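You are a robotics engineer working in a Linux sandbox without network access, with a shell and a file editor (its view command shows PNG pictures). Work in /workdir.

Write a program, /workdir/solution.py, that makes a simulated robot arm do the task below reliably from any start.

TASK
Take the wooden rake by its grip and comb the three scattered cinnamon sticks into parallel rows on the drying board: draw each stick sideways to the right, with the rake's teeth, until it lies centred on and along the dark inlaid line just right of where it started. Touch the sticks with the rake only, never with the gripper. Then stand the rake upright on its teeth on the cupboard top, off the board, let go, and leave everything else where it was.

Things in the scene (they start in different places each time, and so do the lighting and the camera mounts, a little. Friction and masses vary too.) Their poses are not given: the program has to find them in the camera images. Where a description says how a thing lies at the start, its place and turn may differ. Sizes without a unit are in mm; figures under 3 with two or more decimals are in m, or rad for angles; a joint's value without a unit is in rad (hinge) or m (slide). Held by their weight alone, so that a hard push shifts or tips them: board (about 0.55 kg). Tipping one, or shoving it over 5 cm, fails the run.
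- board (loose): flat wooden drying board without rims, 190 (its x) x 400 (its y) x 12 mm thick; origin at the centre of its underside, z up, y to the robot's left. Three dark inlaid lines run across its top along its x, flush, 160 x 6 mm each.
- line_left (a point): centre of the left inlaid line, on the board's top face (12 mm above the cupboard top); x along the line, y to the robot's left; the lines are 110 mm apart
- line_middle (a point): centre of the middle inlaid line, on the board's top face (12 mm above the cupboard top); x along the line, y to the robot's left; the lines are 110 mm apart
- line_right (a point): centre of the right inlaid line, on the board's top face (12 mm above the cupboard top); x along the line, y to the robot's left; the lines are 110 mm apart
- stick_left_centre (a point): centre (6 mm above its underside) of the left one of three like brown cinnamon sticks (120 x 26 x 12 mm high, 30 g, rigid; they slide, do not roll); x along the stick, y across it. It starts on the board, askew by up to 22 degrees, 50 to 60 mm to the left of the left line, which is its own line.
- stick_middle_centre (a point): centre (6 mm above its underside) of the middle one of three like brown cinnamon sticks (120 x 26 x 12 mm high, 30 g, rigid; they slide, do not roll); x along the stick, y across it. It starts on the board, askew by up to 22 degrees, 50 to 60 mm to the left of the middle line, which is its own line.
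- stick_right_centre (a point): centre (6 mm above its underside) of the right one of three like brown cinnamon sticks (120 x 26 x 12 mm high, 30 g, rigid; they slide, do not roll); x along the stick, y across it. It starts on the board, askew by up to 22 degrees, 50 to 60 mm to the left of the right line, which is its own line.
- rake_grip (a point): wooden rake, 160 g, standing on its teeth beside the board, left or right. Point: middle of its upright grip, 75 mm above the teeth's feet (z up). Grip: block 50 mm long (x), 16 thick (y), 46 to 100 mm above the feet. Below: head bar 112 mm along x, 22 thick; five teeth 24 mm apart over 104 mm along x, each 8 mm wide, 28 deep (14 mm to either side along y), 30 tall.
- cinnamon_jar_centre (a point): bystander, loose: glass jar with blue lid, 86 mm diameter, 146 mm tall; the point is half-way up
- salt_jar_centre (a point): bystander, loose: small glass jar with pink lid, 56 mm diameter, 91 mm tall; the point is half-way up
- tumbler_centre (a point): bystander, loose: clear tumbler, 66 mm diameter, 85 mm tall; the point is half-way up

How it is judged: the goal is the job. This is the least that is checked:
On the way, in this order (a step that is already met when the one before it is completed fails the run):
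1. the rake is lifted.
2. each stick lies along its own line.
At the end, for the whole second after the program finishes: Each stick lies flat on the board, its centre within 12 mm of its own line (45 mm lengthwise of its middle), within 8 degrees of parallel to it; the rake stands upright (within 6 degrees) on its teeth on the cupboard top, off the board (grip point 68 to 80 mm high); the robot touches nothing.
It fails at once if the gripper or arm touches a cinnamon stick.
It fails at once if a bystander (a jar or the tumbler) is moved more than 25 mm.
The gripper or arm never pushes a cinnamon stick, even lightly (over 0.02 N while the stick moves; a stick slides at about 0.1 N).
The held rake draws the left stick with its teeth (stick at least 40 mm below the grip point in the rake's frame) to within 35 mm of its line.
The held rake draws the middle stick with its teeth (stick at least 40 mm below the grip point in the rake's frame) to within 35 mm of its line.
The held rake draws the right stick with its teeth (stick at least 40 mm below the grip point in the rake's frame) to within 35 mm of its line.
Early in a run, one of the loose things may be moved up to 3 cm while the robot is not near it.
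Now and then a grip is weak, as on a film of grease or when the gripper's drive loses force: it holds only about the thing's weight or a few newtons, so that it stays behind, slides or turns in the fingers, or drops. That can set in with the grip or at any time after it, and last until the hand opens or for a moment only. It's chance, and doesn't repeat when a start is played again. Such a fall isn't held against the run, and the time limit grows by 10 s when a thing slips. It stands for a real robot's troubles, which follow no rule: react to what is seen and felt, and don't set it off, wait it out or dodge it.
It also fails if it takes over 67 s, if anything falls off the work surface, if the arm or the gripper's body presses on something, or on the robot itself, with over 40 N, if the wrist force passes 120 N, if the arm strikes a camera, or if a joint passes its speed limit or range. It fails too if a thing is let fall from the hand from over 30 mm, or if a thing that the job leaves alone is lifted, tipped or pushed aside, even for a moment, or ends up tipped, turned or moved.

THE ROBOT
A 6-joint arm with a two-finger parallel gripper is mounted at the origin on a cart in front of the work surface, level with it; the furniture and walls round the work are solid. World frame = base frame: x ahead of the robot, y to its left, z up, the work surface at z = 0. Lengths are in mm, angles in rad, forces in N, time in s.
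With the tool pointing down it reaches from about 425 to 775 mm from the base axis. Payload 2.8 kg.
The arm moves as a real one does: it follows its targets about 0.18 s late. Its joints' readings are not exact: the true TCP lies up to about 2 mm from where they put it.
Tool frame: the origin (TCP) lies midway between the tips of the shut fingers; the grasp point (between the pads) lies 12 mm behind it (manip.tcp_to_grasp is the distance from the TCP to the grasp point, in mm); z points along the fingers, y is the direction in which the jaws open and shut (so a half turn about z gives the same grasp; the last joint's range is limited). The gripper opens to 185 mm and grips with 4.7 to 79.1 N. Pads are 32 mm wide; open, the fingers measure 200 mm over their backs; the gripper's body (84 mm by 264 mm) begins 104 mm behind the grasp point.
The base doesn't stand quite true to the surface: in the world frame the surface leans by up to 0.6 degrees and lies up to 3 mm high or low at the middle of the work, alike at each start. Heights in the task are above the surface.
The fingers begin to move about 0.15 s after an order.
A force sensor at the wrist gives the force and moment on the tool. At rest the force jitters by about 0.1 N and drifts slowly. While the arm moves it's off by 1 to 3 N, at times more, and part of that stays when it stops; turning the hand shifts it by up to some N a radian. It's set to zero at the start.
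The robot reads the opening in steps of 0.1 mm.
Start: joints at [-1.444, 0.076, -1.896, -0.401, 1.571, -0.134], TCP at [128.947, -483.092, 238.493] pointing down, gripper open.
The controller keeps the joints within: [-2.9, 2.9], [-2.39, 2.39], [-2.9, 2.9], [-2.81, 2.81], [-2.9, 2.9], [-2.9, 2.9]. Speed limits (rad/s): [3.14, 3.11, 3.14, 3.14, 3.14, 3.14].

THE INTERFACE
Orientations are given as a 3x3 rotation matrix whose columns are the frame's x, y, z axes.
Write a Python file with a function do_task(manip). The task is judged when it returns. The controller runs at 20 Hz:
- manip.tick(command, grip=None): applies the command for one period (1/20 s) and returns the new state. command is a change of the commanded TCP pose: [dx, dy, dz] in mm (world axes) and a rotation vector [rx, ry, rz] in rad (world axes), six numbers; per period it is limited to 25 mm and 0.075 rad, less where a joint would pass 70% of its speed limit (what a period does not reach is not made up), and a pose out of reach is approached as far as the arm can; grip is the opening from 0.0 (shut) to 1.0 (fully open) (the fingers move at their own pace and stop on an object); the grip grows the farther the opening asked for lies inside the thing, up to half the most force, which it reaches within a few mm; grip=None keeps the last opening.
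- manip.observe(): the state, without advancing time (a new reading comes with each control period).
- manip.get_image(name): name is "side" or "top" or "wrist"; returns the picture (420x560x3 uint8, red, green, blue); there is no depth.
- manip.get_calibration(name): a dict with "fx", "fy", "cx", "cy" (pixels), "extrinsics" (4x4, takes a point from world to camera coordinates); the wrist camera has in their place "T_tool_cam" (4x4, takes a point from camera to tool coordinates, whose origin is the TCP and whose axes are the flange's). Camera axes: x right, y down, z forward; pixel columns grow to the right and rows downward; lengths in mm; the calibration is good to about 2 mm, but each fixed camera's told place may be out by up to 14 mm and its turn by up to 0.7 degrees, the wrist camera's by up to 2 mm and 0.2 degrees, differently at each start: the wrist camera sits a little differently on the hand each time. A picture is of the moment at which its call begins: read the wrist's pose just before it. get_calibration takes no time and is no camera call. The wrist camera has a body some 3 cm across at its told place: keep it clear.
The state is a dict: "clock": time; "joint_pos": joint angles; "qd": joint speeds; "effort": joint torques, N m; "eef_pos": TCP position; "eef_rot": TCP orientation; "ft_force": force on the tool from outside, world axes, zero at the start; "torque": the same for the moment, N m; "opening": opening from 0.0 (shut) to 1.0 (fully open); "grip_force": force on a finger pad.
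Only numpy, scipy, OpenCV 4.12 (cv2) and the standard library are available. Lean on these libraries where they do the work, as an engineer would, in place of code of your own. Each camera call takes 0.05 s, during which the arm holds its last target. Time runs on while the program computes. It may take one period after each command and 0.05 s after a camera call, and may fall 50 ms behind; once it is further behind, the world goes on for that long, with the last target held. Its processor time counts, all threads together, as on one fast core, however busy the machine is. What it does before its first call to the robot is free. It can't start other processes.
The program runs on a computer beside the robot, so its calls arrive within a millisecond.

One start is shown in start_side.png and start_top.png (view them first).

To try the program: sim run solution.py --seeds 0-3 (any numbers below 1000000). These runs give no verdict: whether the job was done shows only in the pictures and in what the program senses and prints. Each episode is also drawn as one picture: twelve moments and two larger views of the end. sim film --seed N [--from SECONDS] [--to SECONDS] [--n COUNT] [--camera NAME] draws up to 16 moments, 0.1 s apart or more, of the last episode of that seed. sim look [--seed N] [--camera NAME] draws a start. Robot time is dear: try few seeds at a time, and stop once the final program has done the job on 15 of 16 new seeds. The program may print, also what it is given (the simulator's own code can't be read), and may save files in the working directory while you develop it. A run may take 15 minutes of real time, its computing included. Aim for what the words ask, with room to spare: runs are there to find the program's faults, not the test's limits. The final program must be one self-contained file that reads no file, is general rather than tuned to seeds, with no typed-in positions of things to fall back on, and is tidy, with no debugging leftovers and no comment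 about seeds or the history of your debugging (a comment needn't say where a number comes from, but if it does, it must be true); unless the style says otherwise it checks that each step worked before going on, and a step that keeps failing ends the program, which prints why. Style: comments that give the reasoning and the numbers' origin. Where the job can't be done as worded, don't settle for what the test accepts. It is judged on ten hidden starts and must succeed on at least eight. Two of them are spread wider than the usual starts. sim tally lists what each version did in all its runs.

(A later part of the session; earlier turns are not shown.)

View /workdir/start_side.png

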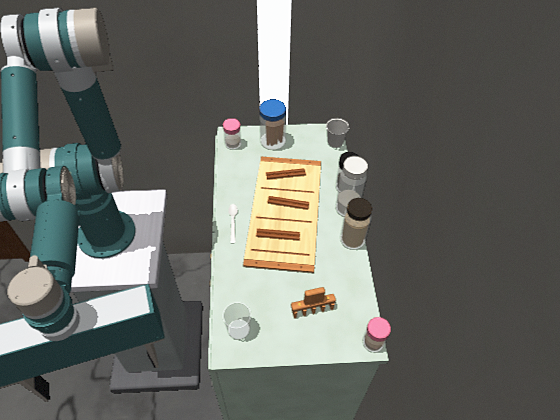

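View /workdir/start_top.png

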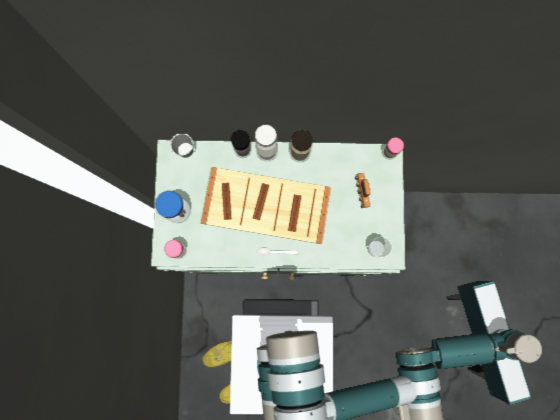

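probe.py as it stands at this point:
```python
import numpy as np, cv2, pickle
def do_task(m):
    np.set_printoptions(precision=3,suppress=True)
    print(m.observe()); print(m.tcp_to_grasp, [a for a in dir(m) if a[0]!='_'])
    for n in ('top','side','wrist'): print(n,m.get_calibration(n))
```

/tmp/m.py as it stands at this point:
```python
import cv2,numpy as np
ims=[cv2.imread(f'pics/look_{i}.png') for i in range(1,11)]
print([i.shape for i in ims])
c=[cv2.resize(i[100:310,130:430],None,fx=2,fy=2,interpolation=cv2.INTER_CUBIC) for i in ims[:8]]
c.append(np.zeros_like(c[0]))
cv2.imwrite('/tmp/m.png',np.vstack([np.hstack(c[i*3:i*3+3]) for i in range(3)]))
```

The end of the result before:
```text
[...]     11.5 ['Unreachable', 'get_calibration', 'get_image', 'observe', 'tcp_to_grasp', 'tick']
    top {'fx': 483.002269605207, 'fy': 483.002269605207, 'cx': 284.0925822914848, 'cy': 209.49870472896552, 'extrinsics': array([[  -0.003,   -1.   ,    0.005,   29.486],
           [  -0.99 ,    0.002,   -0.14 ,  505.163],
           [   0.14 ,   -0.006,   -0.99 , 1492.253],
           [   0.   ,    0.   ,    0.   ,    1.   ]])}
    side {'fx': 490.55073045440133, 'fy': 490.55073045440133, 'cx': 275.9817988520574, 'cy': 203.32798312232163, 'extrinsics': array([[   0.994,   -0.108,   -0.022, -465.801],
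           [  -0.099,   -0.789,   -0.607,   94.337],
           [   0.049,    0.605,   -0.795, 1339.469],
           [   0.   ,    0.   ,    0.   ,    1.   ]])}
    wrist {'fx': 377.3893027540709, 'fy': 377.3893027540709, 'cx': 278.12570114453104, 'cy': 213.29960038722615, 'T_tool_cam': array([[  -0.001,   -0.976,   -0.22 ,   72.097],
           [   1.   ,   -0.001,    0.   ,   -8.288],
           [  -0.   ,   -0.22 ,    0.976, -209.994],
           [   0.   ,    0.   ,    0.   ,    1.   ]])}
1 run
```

```bash
cd /workdir; cat > probe.py <<'E'
import numpy as np, cv2, pickle
from scipy.spatial.transform import Rotation as Rot
def Rz(a): return Rot.from_euler('z',a).as_matrix()@np.diag([1.,-1,-1])
def do_task(m):
    np.set_printoptions(precision=2,suppress=True)
    L=[];S=[]
    cal={n:m.get_calibration(n) for n in('top','side','wrist')}
    def snap(names=('wrist','top','side')):
        s=m.observe(); L.append((s,{n:m.get_image(n) for n in names}))
    def go(p,yaw,T,g=None,polar=False):
        s=m.observe(); p0=s['eef_pos'];R0=s['eef_rot'];p=np.array(p,float)
        rv=Rot.from_matrix(Rz(yaw)@R0.T).as_rotvec(); n=int(T*20); pp=p0;u0=0
        cy=lambda p:np.array([np.hypot(*p[:2]),np.arctan2(p[1],p[0]),p[2]])
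        for i in range(1,n+1):
            u=(1-np.cos(np.pi*i/n))/2
            c=cy(p0)+(cy(p)-cy(p0))*u
            q=np.array([c[0]*np.cos(c[1]),c[0]*np.sin(c[1]),c[2]]) if polar else p0+(p-p0)*u
            S.append(m.tick(np.r_[q-pp,rv*(u-u0)],g));pp=q;u0=u
        for i in range(10): S.append(m.tick(np.zeros(6)))
        print(S[-1]['clock'],p,S[-1]['eef_pos'],S[-1]['joint_pos'],S[-1]['ft_force'])
    snap()
    go([520,-300,280],0,2.2,polar=True);snap()
    go([550,0,280],0,1.5);snap()
    go([520,280,280],0,1.5);snap()
    go([520,200,280],0.6,1.5);snap()
    pickle.dump((cal,L,S),open('dbg/p0.pkl','wb'))
E
sim run probe.py --seeds 3
cat > /tmp/m.py <<E
import cv2,numpy as np,pickle
cal,L,S=pickle.load(open('dbg/p0.pkl','rb'))
cv2.imwrite('/tmp/m.png',np.vstack([np.hstack([l[1][n] for n in ('wrist','top','side')]) for l in L[1:]])[...,::-1])
E
python3 /tmp/m.py
```

View /tmp/m.png

```text
seed 3: ran (10.75 s)
  peaks (forces smoothed over 0.04 s; joint_speed as a share of its limit): {'wrist_N': 1.13, 'joint_speed': 0.24}
  printed:
    2.85 [ 520. -300.  280.] [ 519.77 -300.87  280.77] [-0.64  0.31 -1.44 -0.18  1.57 -0.64] [-0.23 -0.2  -0.25]
    5.0 [550.   0. 280.] [549.92  -0.06 279.89] [-0.12  0.17 -1.62 -0.23  1.57 -0.12] [-0.57 -0.03 -0.5 ]
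    7.15 [520. 280. 280.] [520.31 279.56 280.23] [ 0.38  0.28 -1.48 -0.19  1.57  0.38] [-0.23 -0.21 -0.49]
    9.3 [520. 200. 280.] [519.87 200.25 279.86] [ 0.25  0.19 -1.6  -0.22  1.57 -0.35] [-0.55 -0.14 -0.03]
seed 3 drawn, picture: /workdir/pics/film_2_3.png
1 run
```

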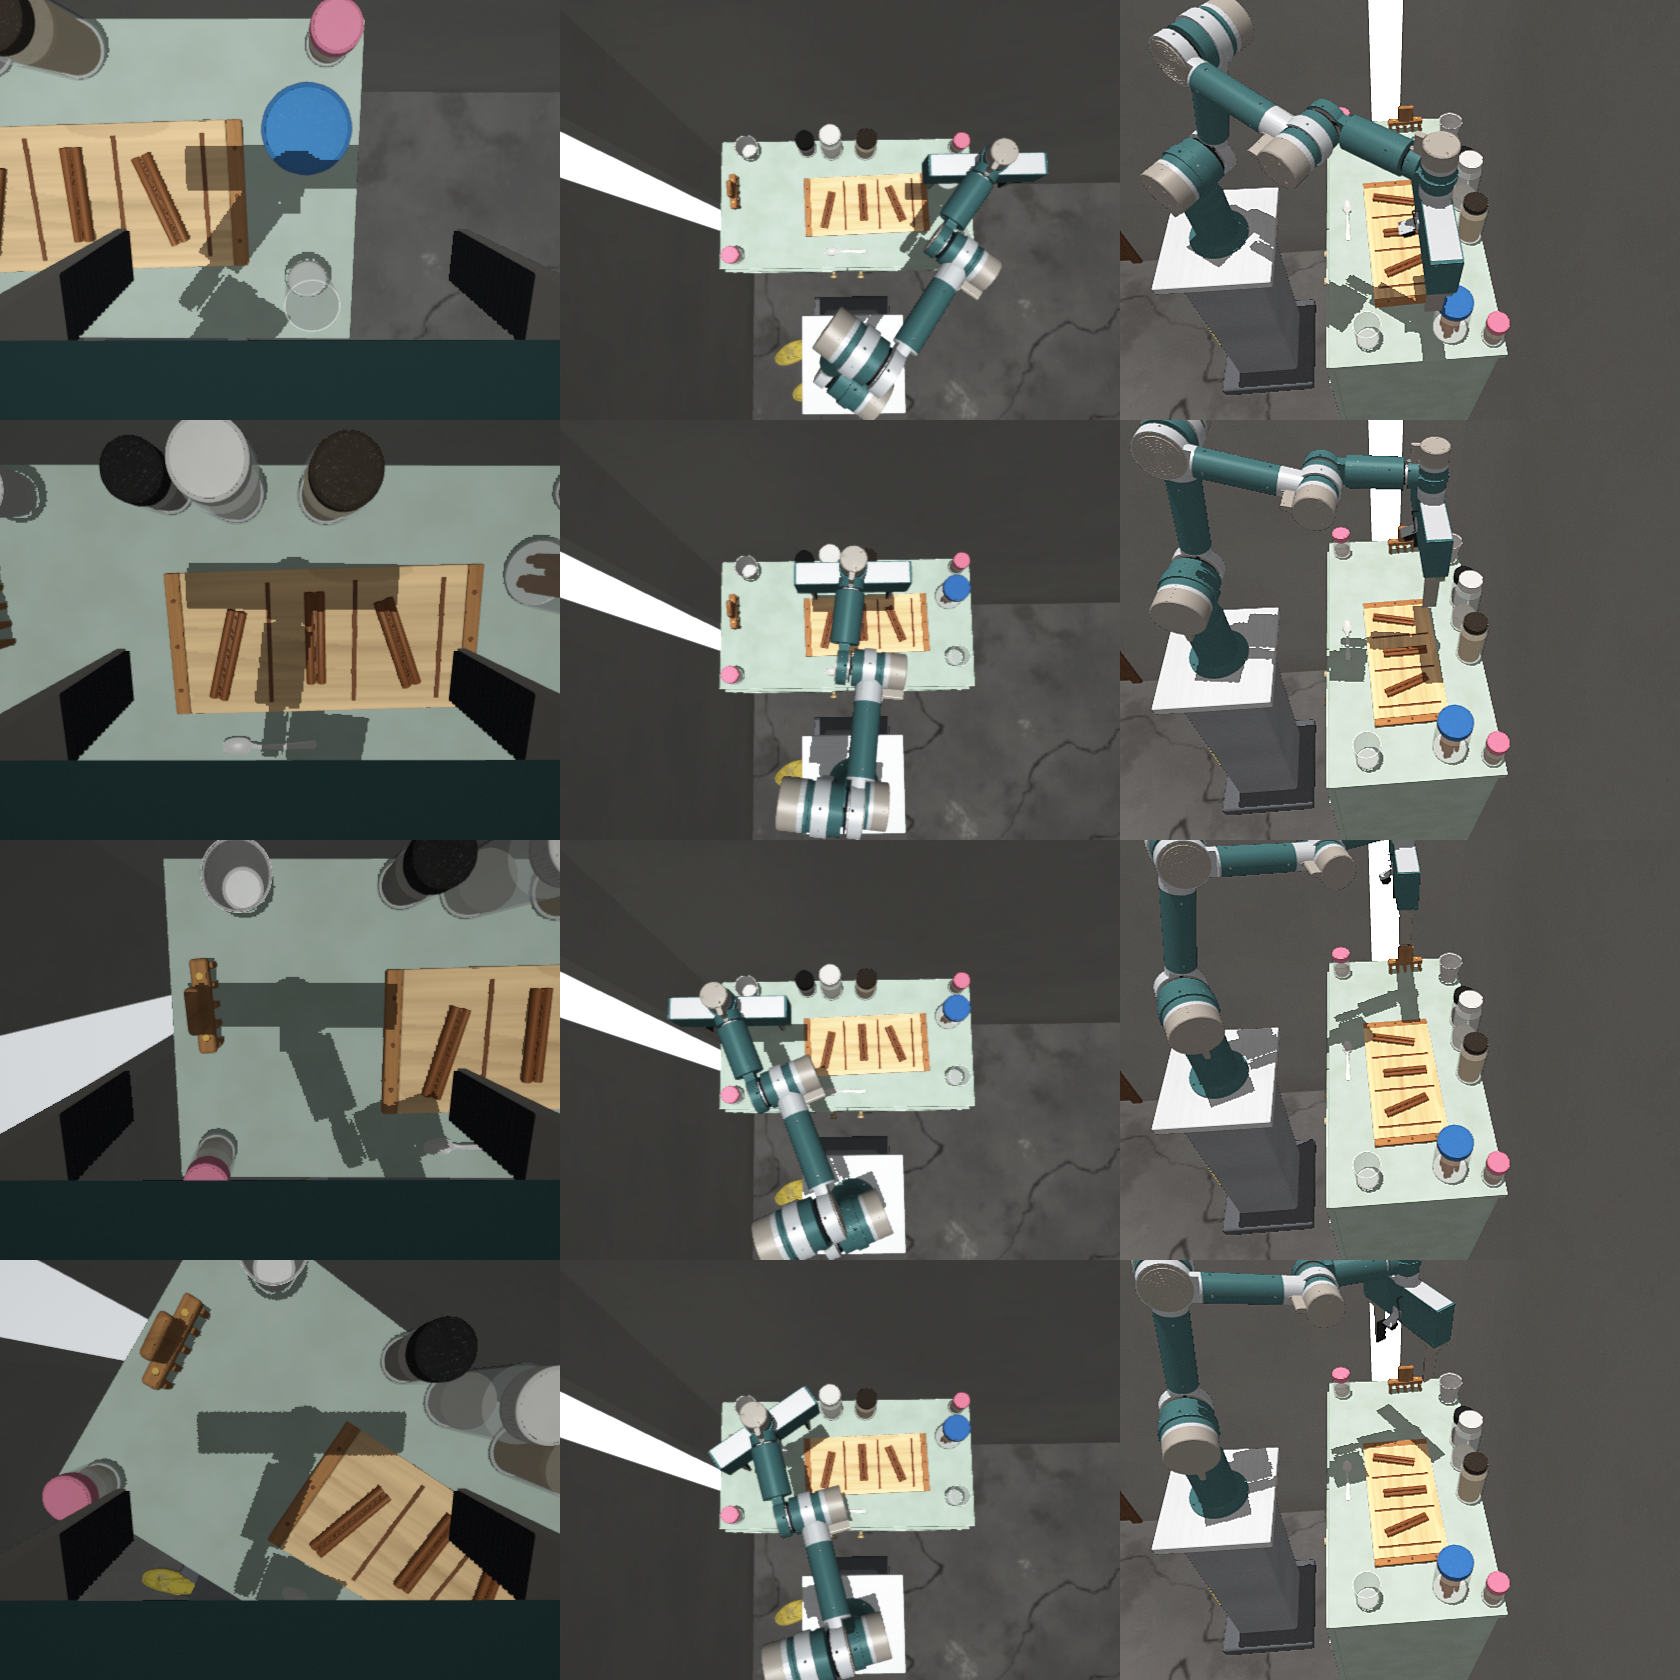

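```bash
cd /workdir; cat > /tmp/m.py <<E
import cv2,numpy as np,pickle
np.set_printoptions(precision=2,suppress=True)
cal,L,S=pickle.load(open('dbg/p0.pkl','rb'))
def cam(i,n):
    c=cal[n];K=np.array([[c['fx'],0,c['cx']],[0,c['fy'],c['cy']],[0,0,1]])
    if n=='wrist':
        T=np.eye(4);T[:3,:3]=L[i][0]['eef_rot'];T[:3,3]=L[i][0]['eef_pos'];E=np.linalg.inv(T@c['T_tool_cam'])
    else:E=c['extrinsics']
    return K@E[:3]
def tri(*o):
    A=[]
    for i,n,u,v in o:
        P=cam(i,n);A+=[u*P[2]-P[0],v*P[2]-P[1]]
    A=np.array(A);return np.linalg.lstsq(A[:,:3],-A[:,3],rcond=None)[0]
def bp(i,n,u,v,z):
    P=cam(i,n);p=np.linalg.solve(np.c_[P[:,0],P[:,1],P[:,2]*z+P[:,3]],[u,v,1]);return p[:2]/p[2]
for n in('top','side'):print(np.linalg.inv(cal[n]['extrinsics'])[:3,3])
print('white',tri((2,'wrist',208,38),(2,'top',269,133),(2,'side',351,159)))
print('brown',tri((2,'wrist',346,48),(2,'top',306,137),(2,'side',355,204)))
print('black',tri((2,'wrist',134,50),(3,'wrist',440,22),(4,'wrist',441,89)))
print('blue',tri((1,'wrist',306,128),(2,'top',397,168),(2,'side',336,301)))
print('corners',bp(3,'wrist',164,19,0),bp(1,'wrist',364,18,0),bp(3,'wrist',183,338,0))
print('rake',bp(3,'wrist',205,165,46))
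# strip edge
for z in(-300,0,200): print(z,bp(3,'top',0,132,z),bp(3,'top',160,206,z),bp(3,'wrist',0,195,z),bp(3,'wrist',172,156,z))
rows=[]
for i in (2,3):
  im=L[i][1]['wrist'].astype(np.float32)+2
  r,g,b=im.transpose(2,0,1)
  f=lambda a,lo,hi:cv2.applyColorMap(np.clip((a-lo)/(hi-lo)*255,0,255).astype(np.uint8),cv2.COLORMAP_TURBO)
  rows.append(np.hstack([L[i][1]['wrist'][...,::-1],f(np.log(r/g),0,1),f(np.log(r/b),0,2)]))
cv2.imwrite('/tmp/m.png',np.vstack(rows))
E
python3 /tmp/m.py
```

View /tmp/m.png

```text
[ 289.31   18.08 1568.3 ]
[ 406.51 -781.29 1130.38]
white [691.32  53.73 185.69]
brown [691.13 -56.92 136.32]
black [690.04 141.02 117.61]
blue [ 592.49 -325.85  154.92]
corners [719.96 423.4 ] [ 720.76 -395.78] [298.63 424.56]
rake [550.68 373.26]
-300 [ 847.48 1128.89] [544.   489.12] [455.49 877.2 ] [536.97 507.31]
0 [757.85 950.52] [503.11 413.48] [507.42 653.52] [557.97 424.05]
200 [698.1  831.61] [475.84 363.06] [542.05 504.4 ] [571.97 368.54]
```

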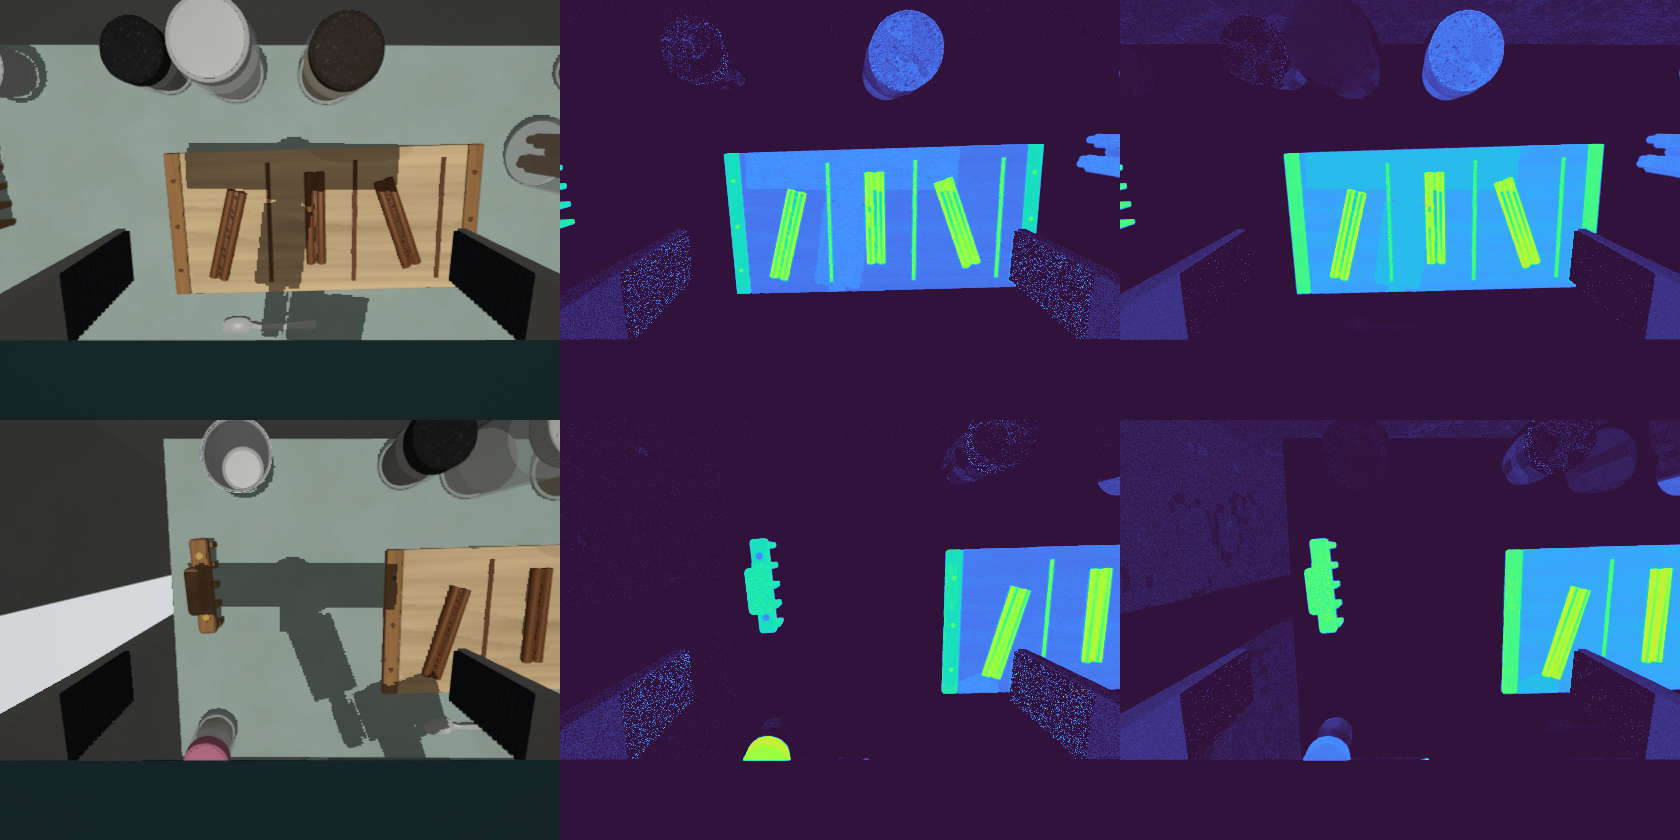

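```bash
cd /workdir; sed -i '/^for n in(.top/,$d' /tmp/m.py; cp /tmp/m.py /tmp/base.py; cat >> /tmp/m.py <<E
top=L[2][1]['top'].astype(float).mean(2); w=L[1][1]['wrist'].astype(float).mean(2)
print(top[178:190,440:480].mean(1)); print(w[86:98,440:500].mean(1)); print(top[290:330,186:200].mean(0))
for z in range(-1000,-500,50): print(z,bp(2,'top',460,183.5,z),bp(1,'wrist',470,92,z),bp(2,'top',192.5,310,z))
E
python3 /tmp/m.py
for s in $(seq 8 47); do sim look --seed $s --camera top; done | tail -1
cat > /tmp/m2.py <<E
import cv2,numpy as np
ims=[cv2.imread(f'pics/look_{i}.png') for i in range(11,51)]
c=[i[110:295,135:425] for i in ims]
cv2.imwrite('/tmp/m.png',np.vstack([np.hstack(c[i*5:i*5+5]) for i in range(8)]))
E
ls pics | head -80; python3 /tmp/m2.py
```

View /tmp/m.png

```text
[60.73 59.66 58.86 58.08 57.52 60.38 76.36 79.29 78.94 78.23 77.75 77.27]
[68.47 67.67 66.67 65.93 65.44 66.74 75.76 84.27 84.35 84.5  84.07 83.46]
[56.57 56.   55.17 54.13 53.1  52.34 52.61 62.7  78.68 85.86 86.71 86.42
 85.99 85.46]
-1000 [ 743.68 -951.62] [  726.6  -1018.84] [ 89.91 485.32]
-950 [ 734.83 -932.74] [ 722.07 -994.48] [ 93.79 476.23]
-900 [ 725.99 -913.86] [ 717.54 -970.12] [ 97.67 467.13]
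-850 [ 717.14 -894.98] [ 713.01 -945.77] [101.55 458.03]
-800 [ 708.29 -876.1 ] [ 708.48 -921.41] [105.44 448.94]
-750 [ 699.45 -857.23] [ 703.95 -897.05] [109.32 439.84]
-700 [ 690.6  -838.35] [ 699.42 -872.7 ] [113.2  430.74]
-650 [ 681.76 -819.47] [ 694.89 -848.34] [117.08 421.65]
-600 [ 672.91 -800.59] [ 690.36 -823.98] [120.97 412.55]
-550 [ 664.07 -781.71] [ 685.83 -799.62] [124.85 403.46]
picture: /workdir/pics/look_50.png
film_2_3.png
look_1.png
look_10.png
look_11.png
look_12.png
look_13.png
look_14.png
look_15.png
look_16.png
look_17.png
look_18.png
look_19.png
look_2.png
look_20.png
look_21.png
look_22.png
look_23.png
look_24.png
look_25.png
look_26.png
look_27.png
look_28.png
look_29.png
look_3.png
look_30.png
look_31.png
look_32.png
look_33.png
look_34.png
look_35.png
look_36.png
look_37.png
look_38.png
look_39.png
look_4.png
look_40.png
look_41.png
look_42.png
look_43.png
look_44.png
look_45.png
look_46.png
look_47.png
look_48.png
look_49.png
look_5.png
look_50.png
look_6.png
look_7.png
look_8.png
look_9.png
```

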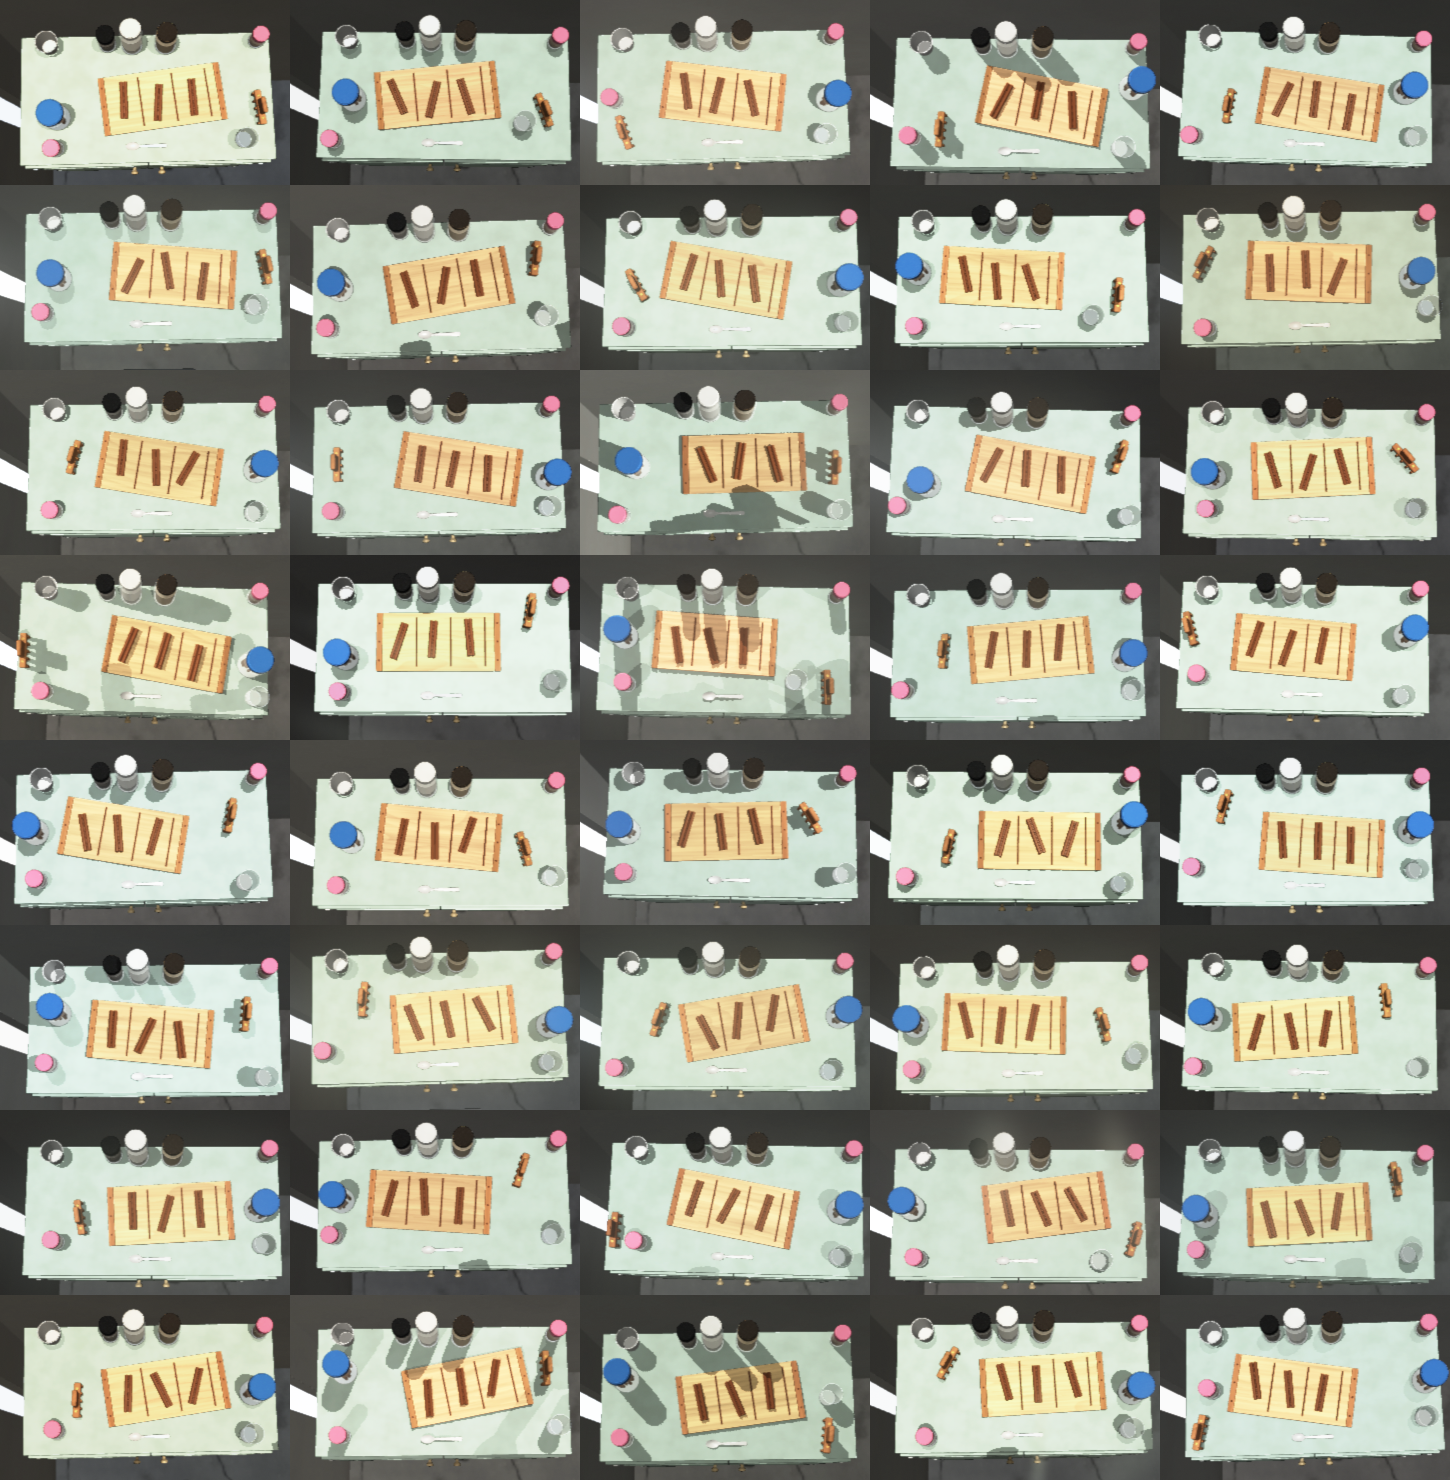

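```bash
cd /workdir; python3 - <<'E'
s=open('probe.py').read()
a=s.index("    go([520,-300"); b=s.index("    pickle.dump")
s=s[:a]+"""    go([330,300,280],0,3,polar=True);snap()
    go([560,300,280],0,1.2);snap()
    go([400,330,280],1.57,2);snap()
    go([200,330,400],1.57,1.5);snap()
"""+s[b:].replace('p0','p1')
s=s.replace("[200,330,400]","[300,300,400]")
open('probe.py','w').write(s)
E
sim run probe.py --seeds 23
cat > /tmp/m.py <<E
import cv2,numpy as np,pickle
cal,L,S=pickle.load(open('dbg/p1.pkl','rb'))
cv2.imwrite('/tmp/m.png',cv2.convertScaleAbs(np.vstack([np.hstack([l[1][n] for n in ('wrist','top','side')]) for l in L[1:]])[...,::-1],alpha=1.6))
E
python3 /tmp/m.py
```

View /tmp/m.png

```text
seed 23: ran (11.75 s)
  peaks (forces smoothed over 0.04 s; joint_speed as a share of its limit): {'wrist_N': 1.39, 'joint_speed': 0.34}
  printed:
    3.65 [330. 300. 280.] [329.87 297.42 280.91] [ 0.58 -0.12 -1.93 -0.24  1.57  0.58] [-1.    0.61  0.25]
    5.5 [560. 300. 280.] [559.45 300.04 280.27] [ 0.39  0.41 -1.3  -0.14  1.57  0.39] [-0.9   0.73 -0.16]
    8.15 [400. 330. 280.] [400.26 330.03 279.76] [ 0.56  0.09 -1.72 -0.24  1.57 -1.01] [-1.63 -0.22  0.33]
    10.3 [300. 300. 400.] [299.99 300.01 399.72] [ 0.63 -0.18 -1.54  0.21  1.57 -0.94] [-1.35 -0.04 -0.17]
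seed 23 drawn, picture: /workdir/pics/film_3_23.png
1 run
```

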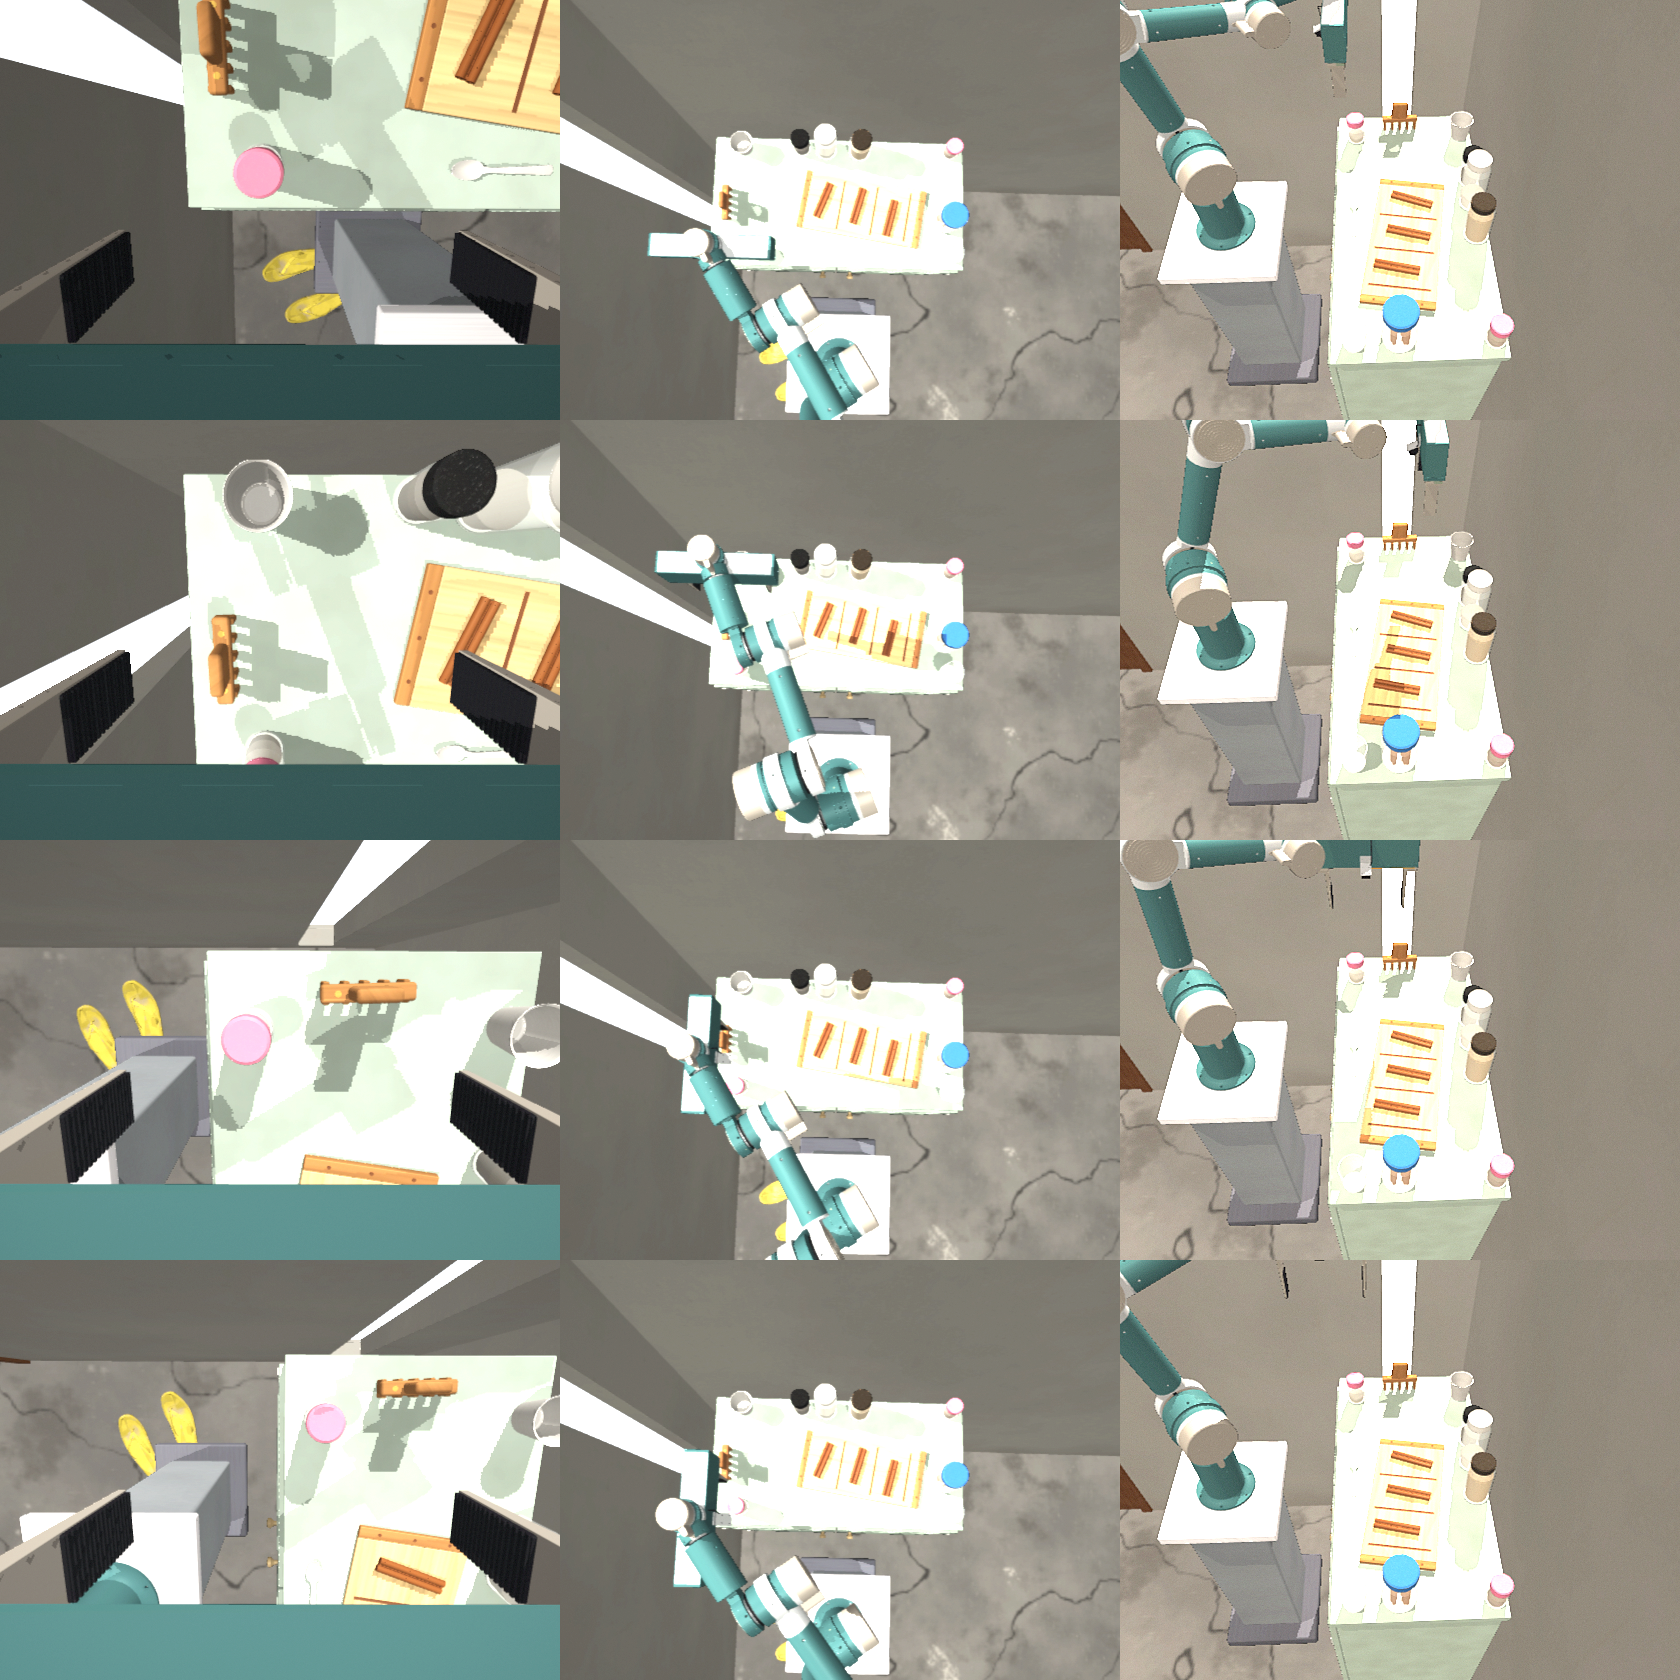

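```bash
cd /workdir; sed 's/p0.pkl/p1.pkl/' /tmp/base.py > /tmp/m.py; cat >> /tmp/m.py <<E
print('sandal',tri((1,'wrist',263,272),(3,'wrist',134,141),(4,'wrist',170,132)))
for z in range(-1000,-700,50): print(z,bp(1,'wrist',235,270,z),bp(3,'wrist',100,107,z),bp(4,'wrist',100,101,z),bp(1,'side',190,246,z),'recess',[bp(3,'wrist',u,v,z) for u,v in((298,105),(333,105),(333,85),(314,85))])
print(bp(3,'wrist',207,110,0),bp(3,'wrist',541,112,0), 'rake',bp(3,'wrist',385,152,100))
cv2.imwrite('/tmp/m.png',cv2.resize(cv2.convertScaleAbs(np.hstack([L[3][1]['wrist'],L[0][1]['side']])[...,::-1],alpha=2.),None,fx=1.6,fy=1.6))
E
python3 /tmp/m.py
```

View /tmp/m.png

```text
sandal [-106.07  360.26 -817.37]
-1000 [-173.76  486.85] [-286.95  481.88] [-437.76  482.15] [ 44.51 556.58] recess [array([466.62, 487.28]), array([599.61, 486.93]), array([597.48, 559.29]), array([526.09, 559.48])]
-950 [-154.47  480.78] [-264.15  479.21] [-415.09  478.74] [ 53.29 524.86] recess [array([464.13, 484.42]), array([592.66, 484.09]), array([590.59, 554.03]), array([521.6 , 554.21])]
-900 [-135.18  474.7 ] [-241.35  476.54] [-392.43  475.32] [ 62.07 493.15] recess [array([461.64, 481.57]), array([585.7 , 481.25]), array([583.71, 548.76]), array([517.11, 548.93])]
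-850 [-115.89  468.62] [-218.55  473.87] [-369.77  471.9 ] [ 70.86 461.43] recess [array([459.15, 478.72]), array([578.75, 478.41]), array([576.82, 543.49]), array([512.62, 543.66])]
-800 [-96.6  462.55] [-195.75  471.2 ] [-347.11  468.49] [ 79.64 429.72] recess [array([456.66, 475.87]), array([571.79, 475.57]), array([569.94, 538.22]), array([508.14, 538.38])]
-750 [-77.31 456.47] [-172.95  468.53] [-324.45  465.07] [ 88.43 398.  ] recess [array([454.16, 473.02]), array([564.84, 472.73]), array([563.06, 532.95]), array([503.65, 533.11])]
[302.81 424.51] [721.42 421.02] rake [501.03 378.12]
```

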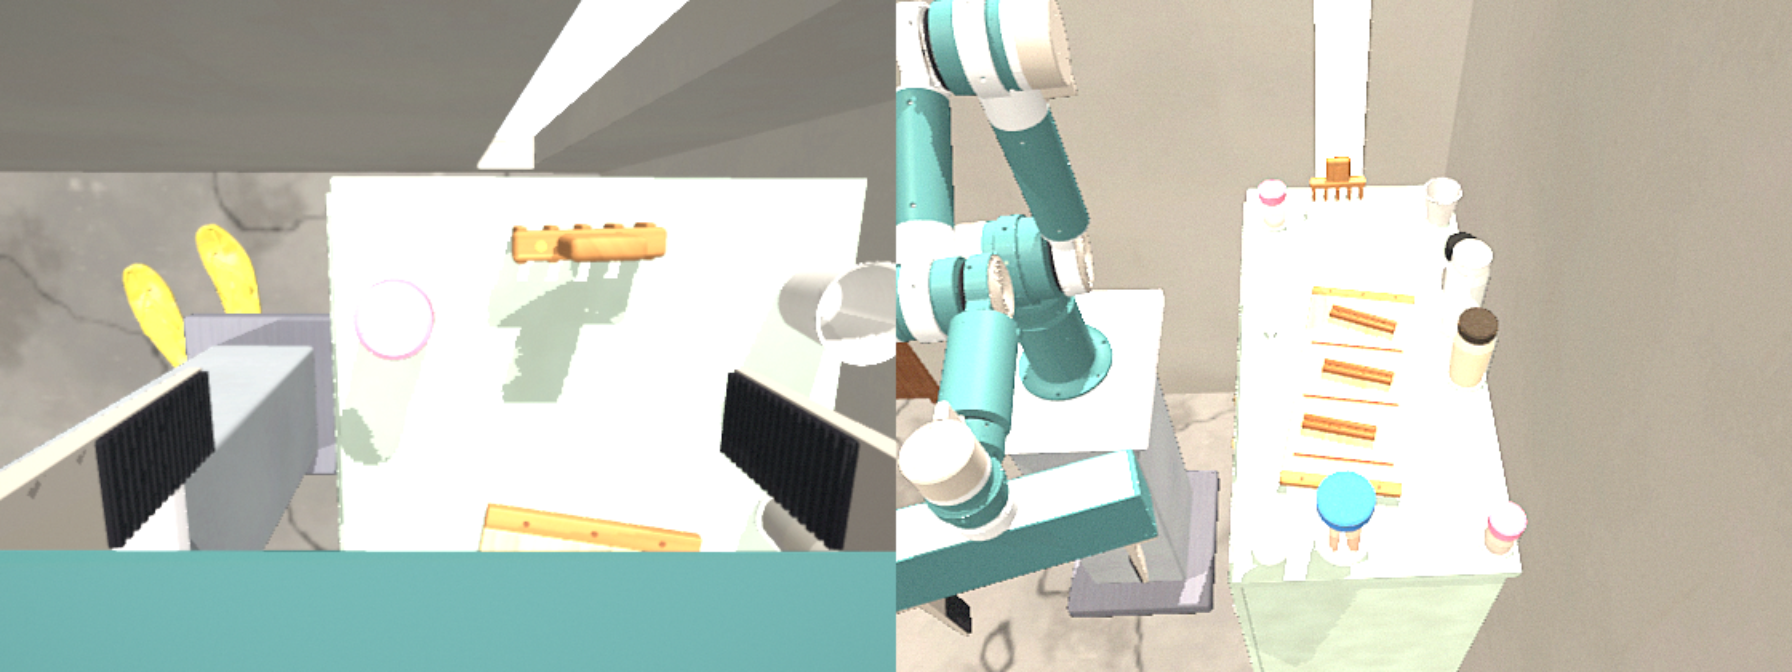

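```bash
cd /workdir; cat > /tmp/m.py <<E
import cv2,numpy as np,pickle
A=pickle.load(open('dbg/p0.pkl','rb'))[1];B=pickle.load(open('dbg/p1.pkl','rb'))[1]
rows=[]
for I in (A[1][1]['wrist'],B[1][1]['wrist'],B[0][1]['top'],cv2.imread('pics/look_25.png')[...,::-1]):
  im=cv2.GaussianBlur(I.astype(np.float32),(0,0),1)+2
  r,g,b=im.transpose(2,0,1)
  f=lambda a,lo,hi:cv2.applyColorMap(np.clip((a-lo)/(hi-lo)*255,0,255).astype(np.uint8),cv2.COLORMAP_TURBO)
  rows.append(np.hstack([I[...,::-1],f(np.log(g*g/r/b),-.05,.3),f(np.log(g/b),-.1,.9)]))
cv2.imwrite('/tmp/m.png',np.vstack(rows))
E
python3 /tmp/m.py
```

View /tmp/m.png

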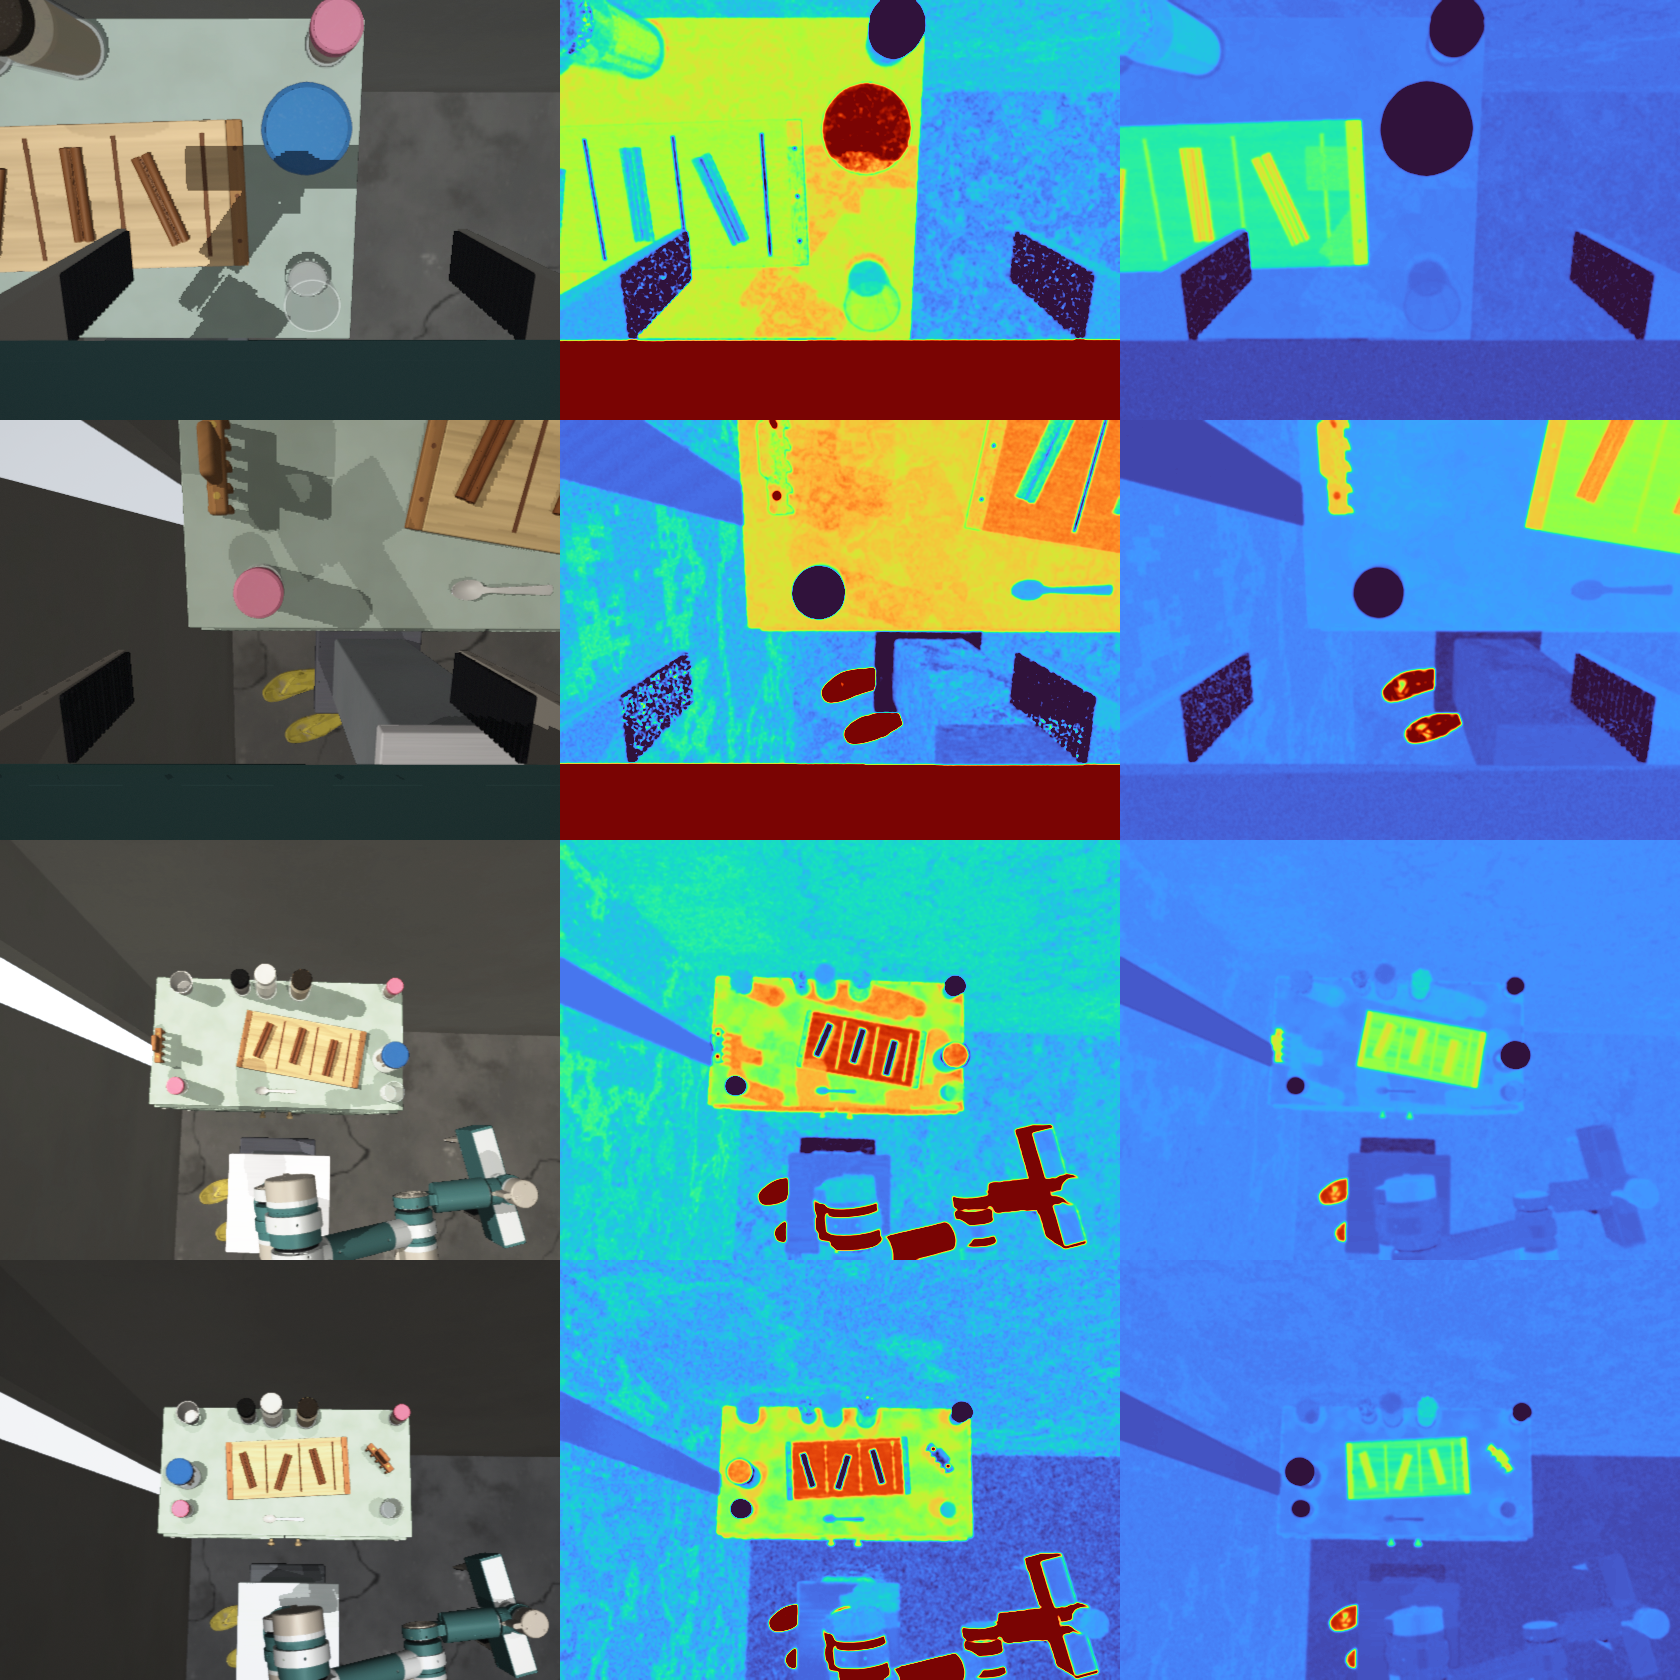

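```bash
cd /workdir; for s in $(seq 48 147); do sim look --seed $s --camera top; done | tail -1
cat > /tmp/m.py <<E
import cv2,numpy as np
out=[]
for s in list(range(148)):
    I=cv2.imread(f'pics/look_{s+1 if s<8 else s+3}.png')[...,::-1]
    r,g,b=(cv2.GaussianBlur(I.astype(np.float32),(0,0),.8)+2).transpose(2,0,1)
    def comps(m):
        n,l,st,c=cv2.connectedComponentsWithStats(m.astype(np.uint8));o=np.argsort(-st[1:,4])+1;return [l==k for k in o[:4]]
    br=g>135; br[290:]=0; br[:, :135]=0
    t=comps(cv2.morphologyEx((br&(np.log(g*g/r/b)>.06)).astype(np.uint8),cv2.MORPH_CLOSE,np.ones((5,5))))[0]
    ys,xs=np.nonzero(t); mid=(ys>180)&(ys<230)
    u0,u1=np.percentile(xs[mid],[0.1,99.9]); v0=np.percentile(ys,.5)
    w=(np.log(r/b)>.5)&(np.log(g/b)>.25); w[280:]=0
    c=comps(w); ys,xs=np.nonzero(c[1]); P=np.c_[xs,ys]; e=np.linalg.eigh(np.cov(P.T))[1][:,1]; e=e*np.sign(-e[1])
    k=819/(u1-u0)*.965
    y=14+((u0+u1)/2-xs.mean())*k; x=720-(ys.mean()-v0)*k*1.03-7; a=np.arctan2(-e[0],-e[1])
    C,S=abs(np.cos(a)),abs(np.sin(a))
    side=(x+max(42*C+132*S,87*C),y+132*C+42*S); end=(x+132*C+42*S,y+42*C+132*S)
    out.append((s,x,y,np.degrees(a),*side,*end,c[1].sum()))
out=np.array(out);np.set_printoptions(precision=0,suppress=True,linewidth=150)
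print(out.min(0),out.max(0));print(out[(out[:,4]>705)|(out[:,5]>462)])
E
python3 /tmp/m.py
```

```text
picture: /workdir/pics/look_150.png
[   0.  251. -337.  -64.  344. -202.  389. -249.  142.] [ 147.  614.  343.   29.  702.  481.  752.  465. 1242.]
[[ 17. 578. 341. -46. 702. 463. 700. 465. 142.]
 [ 53. 570. 343.  15. 655. 481. 709. 417. 272.]]
```

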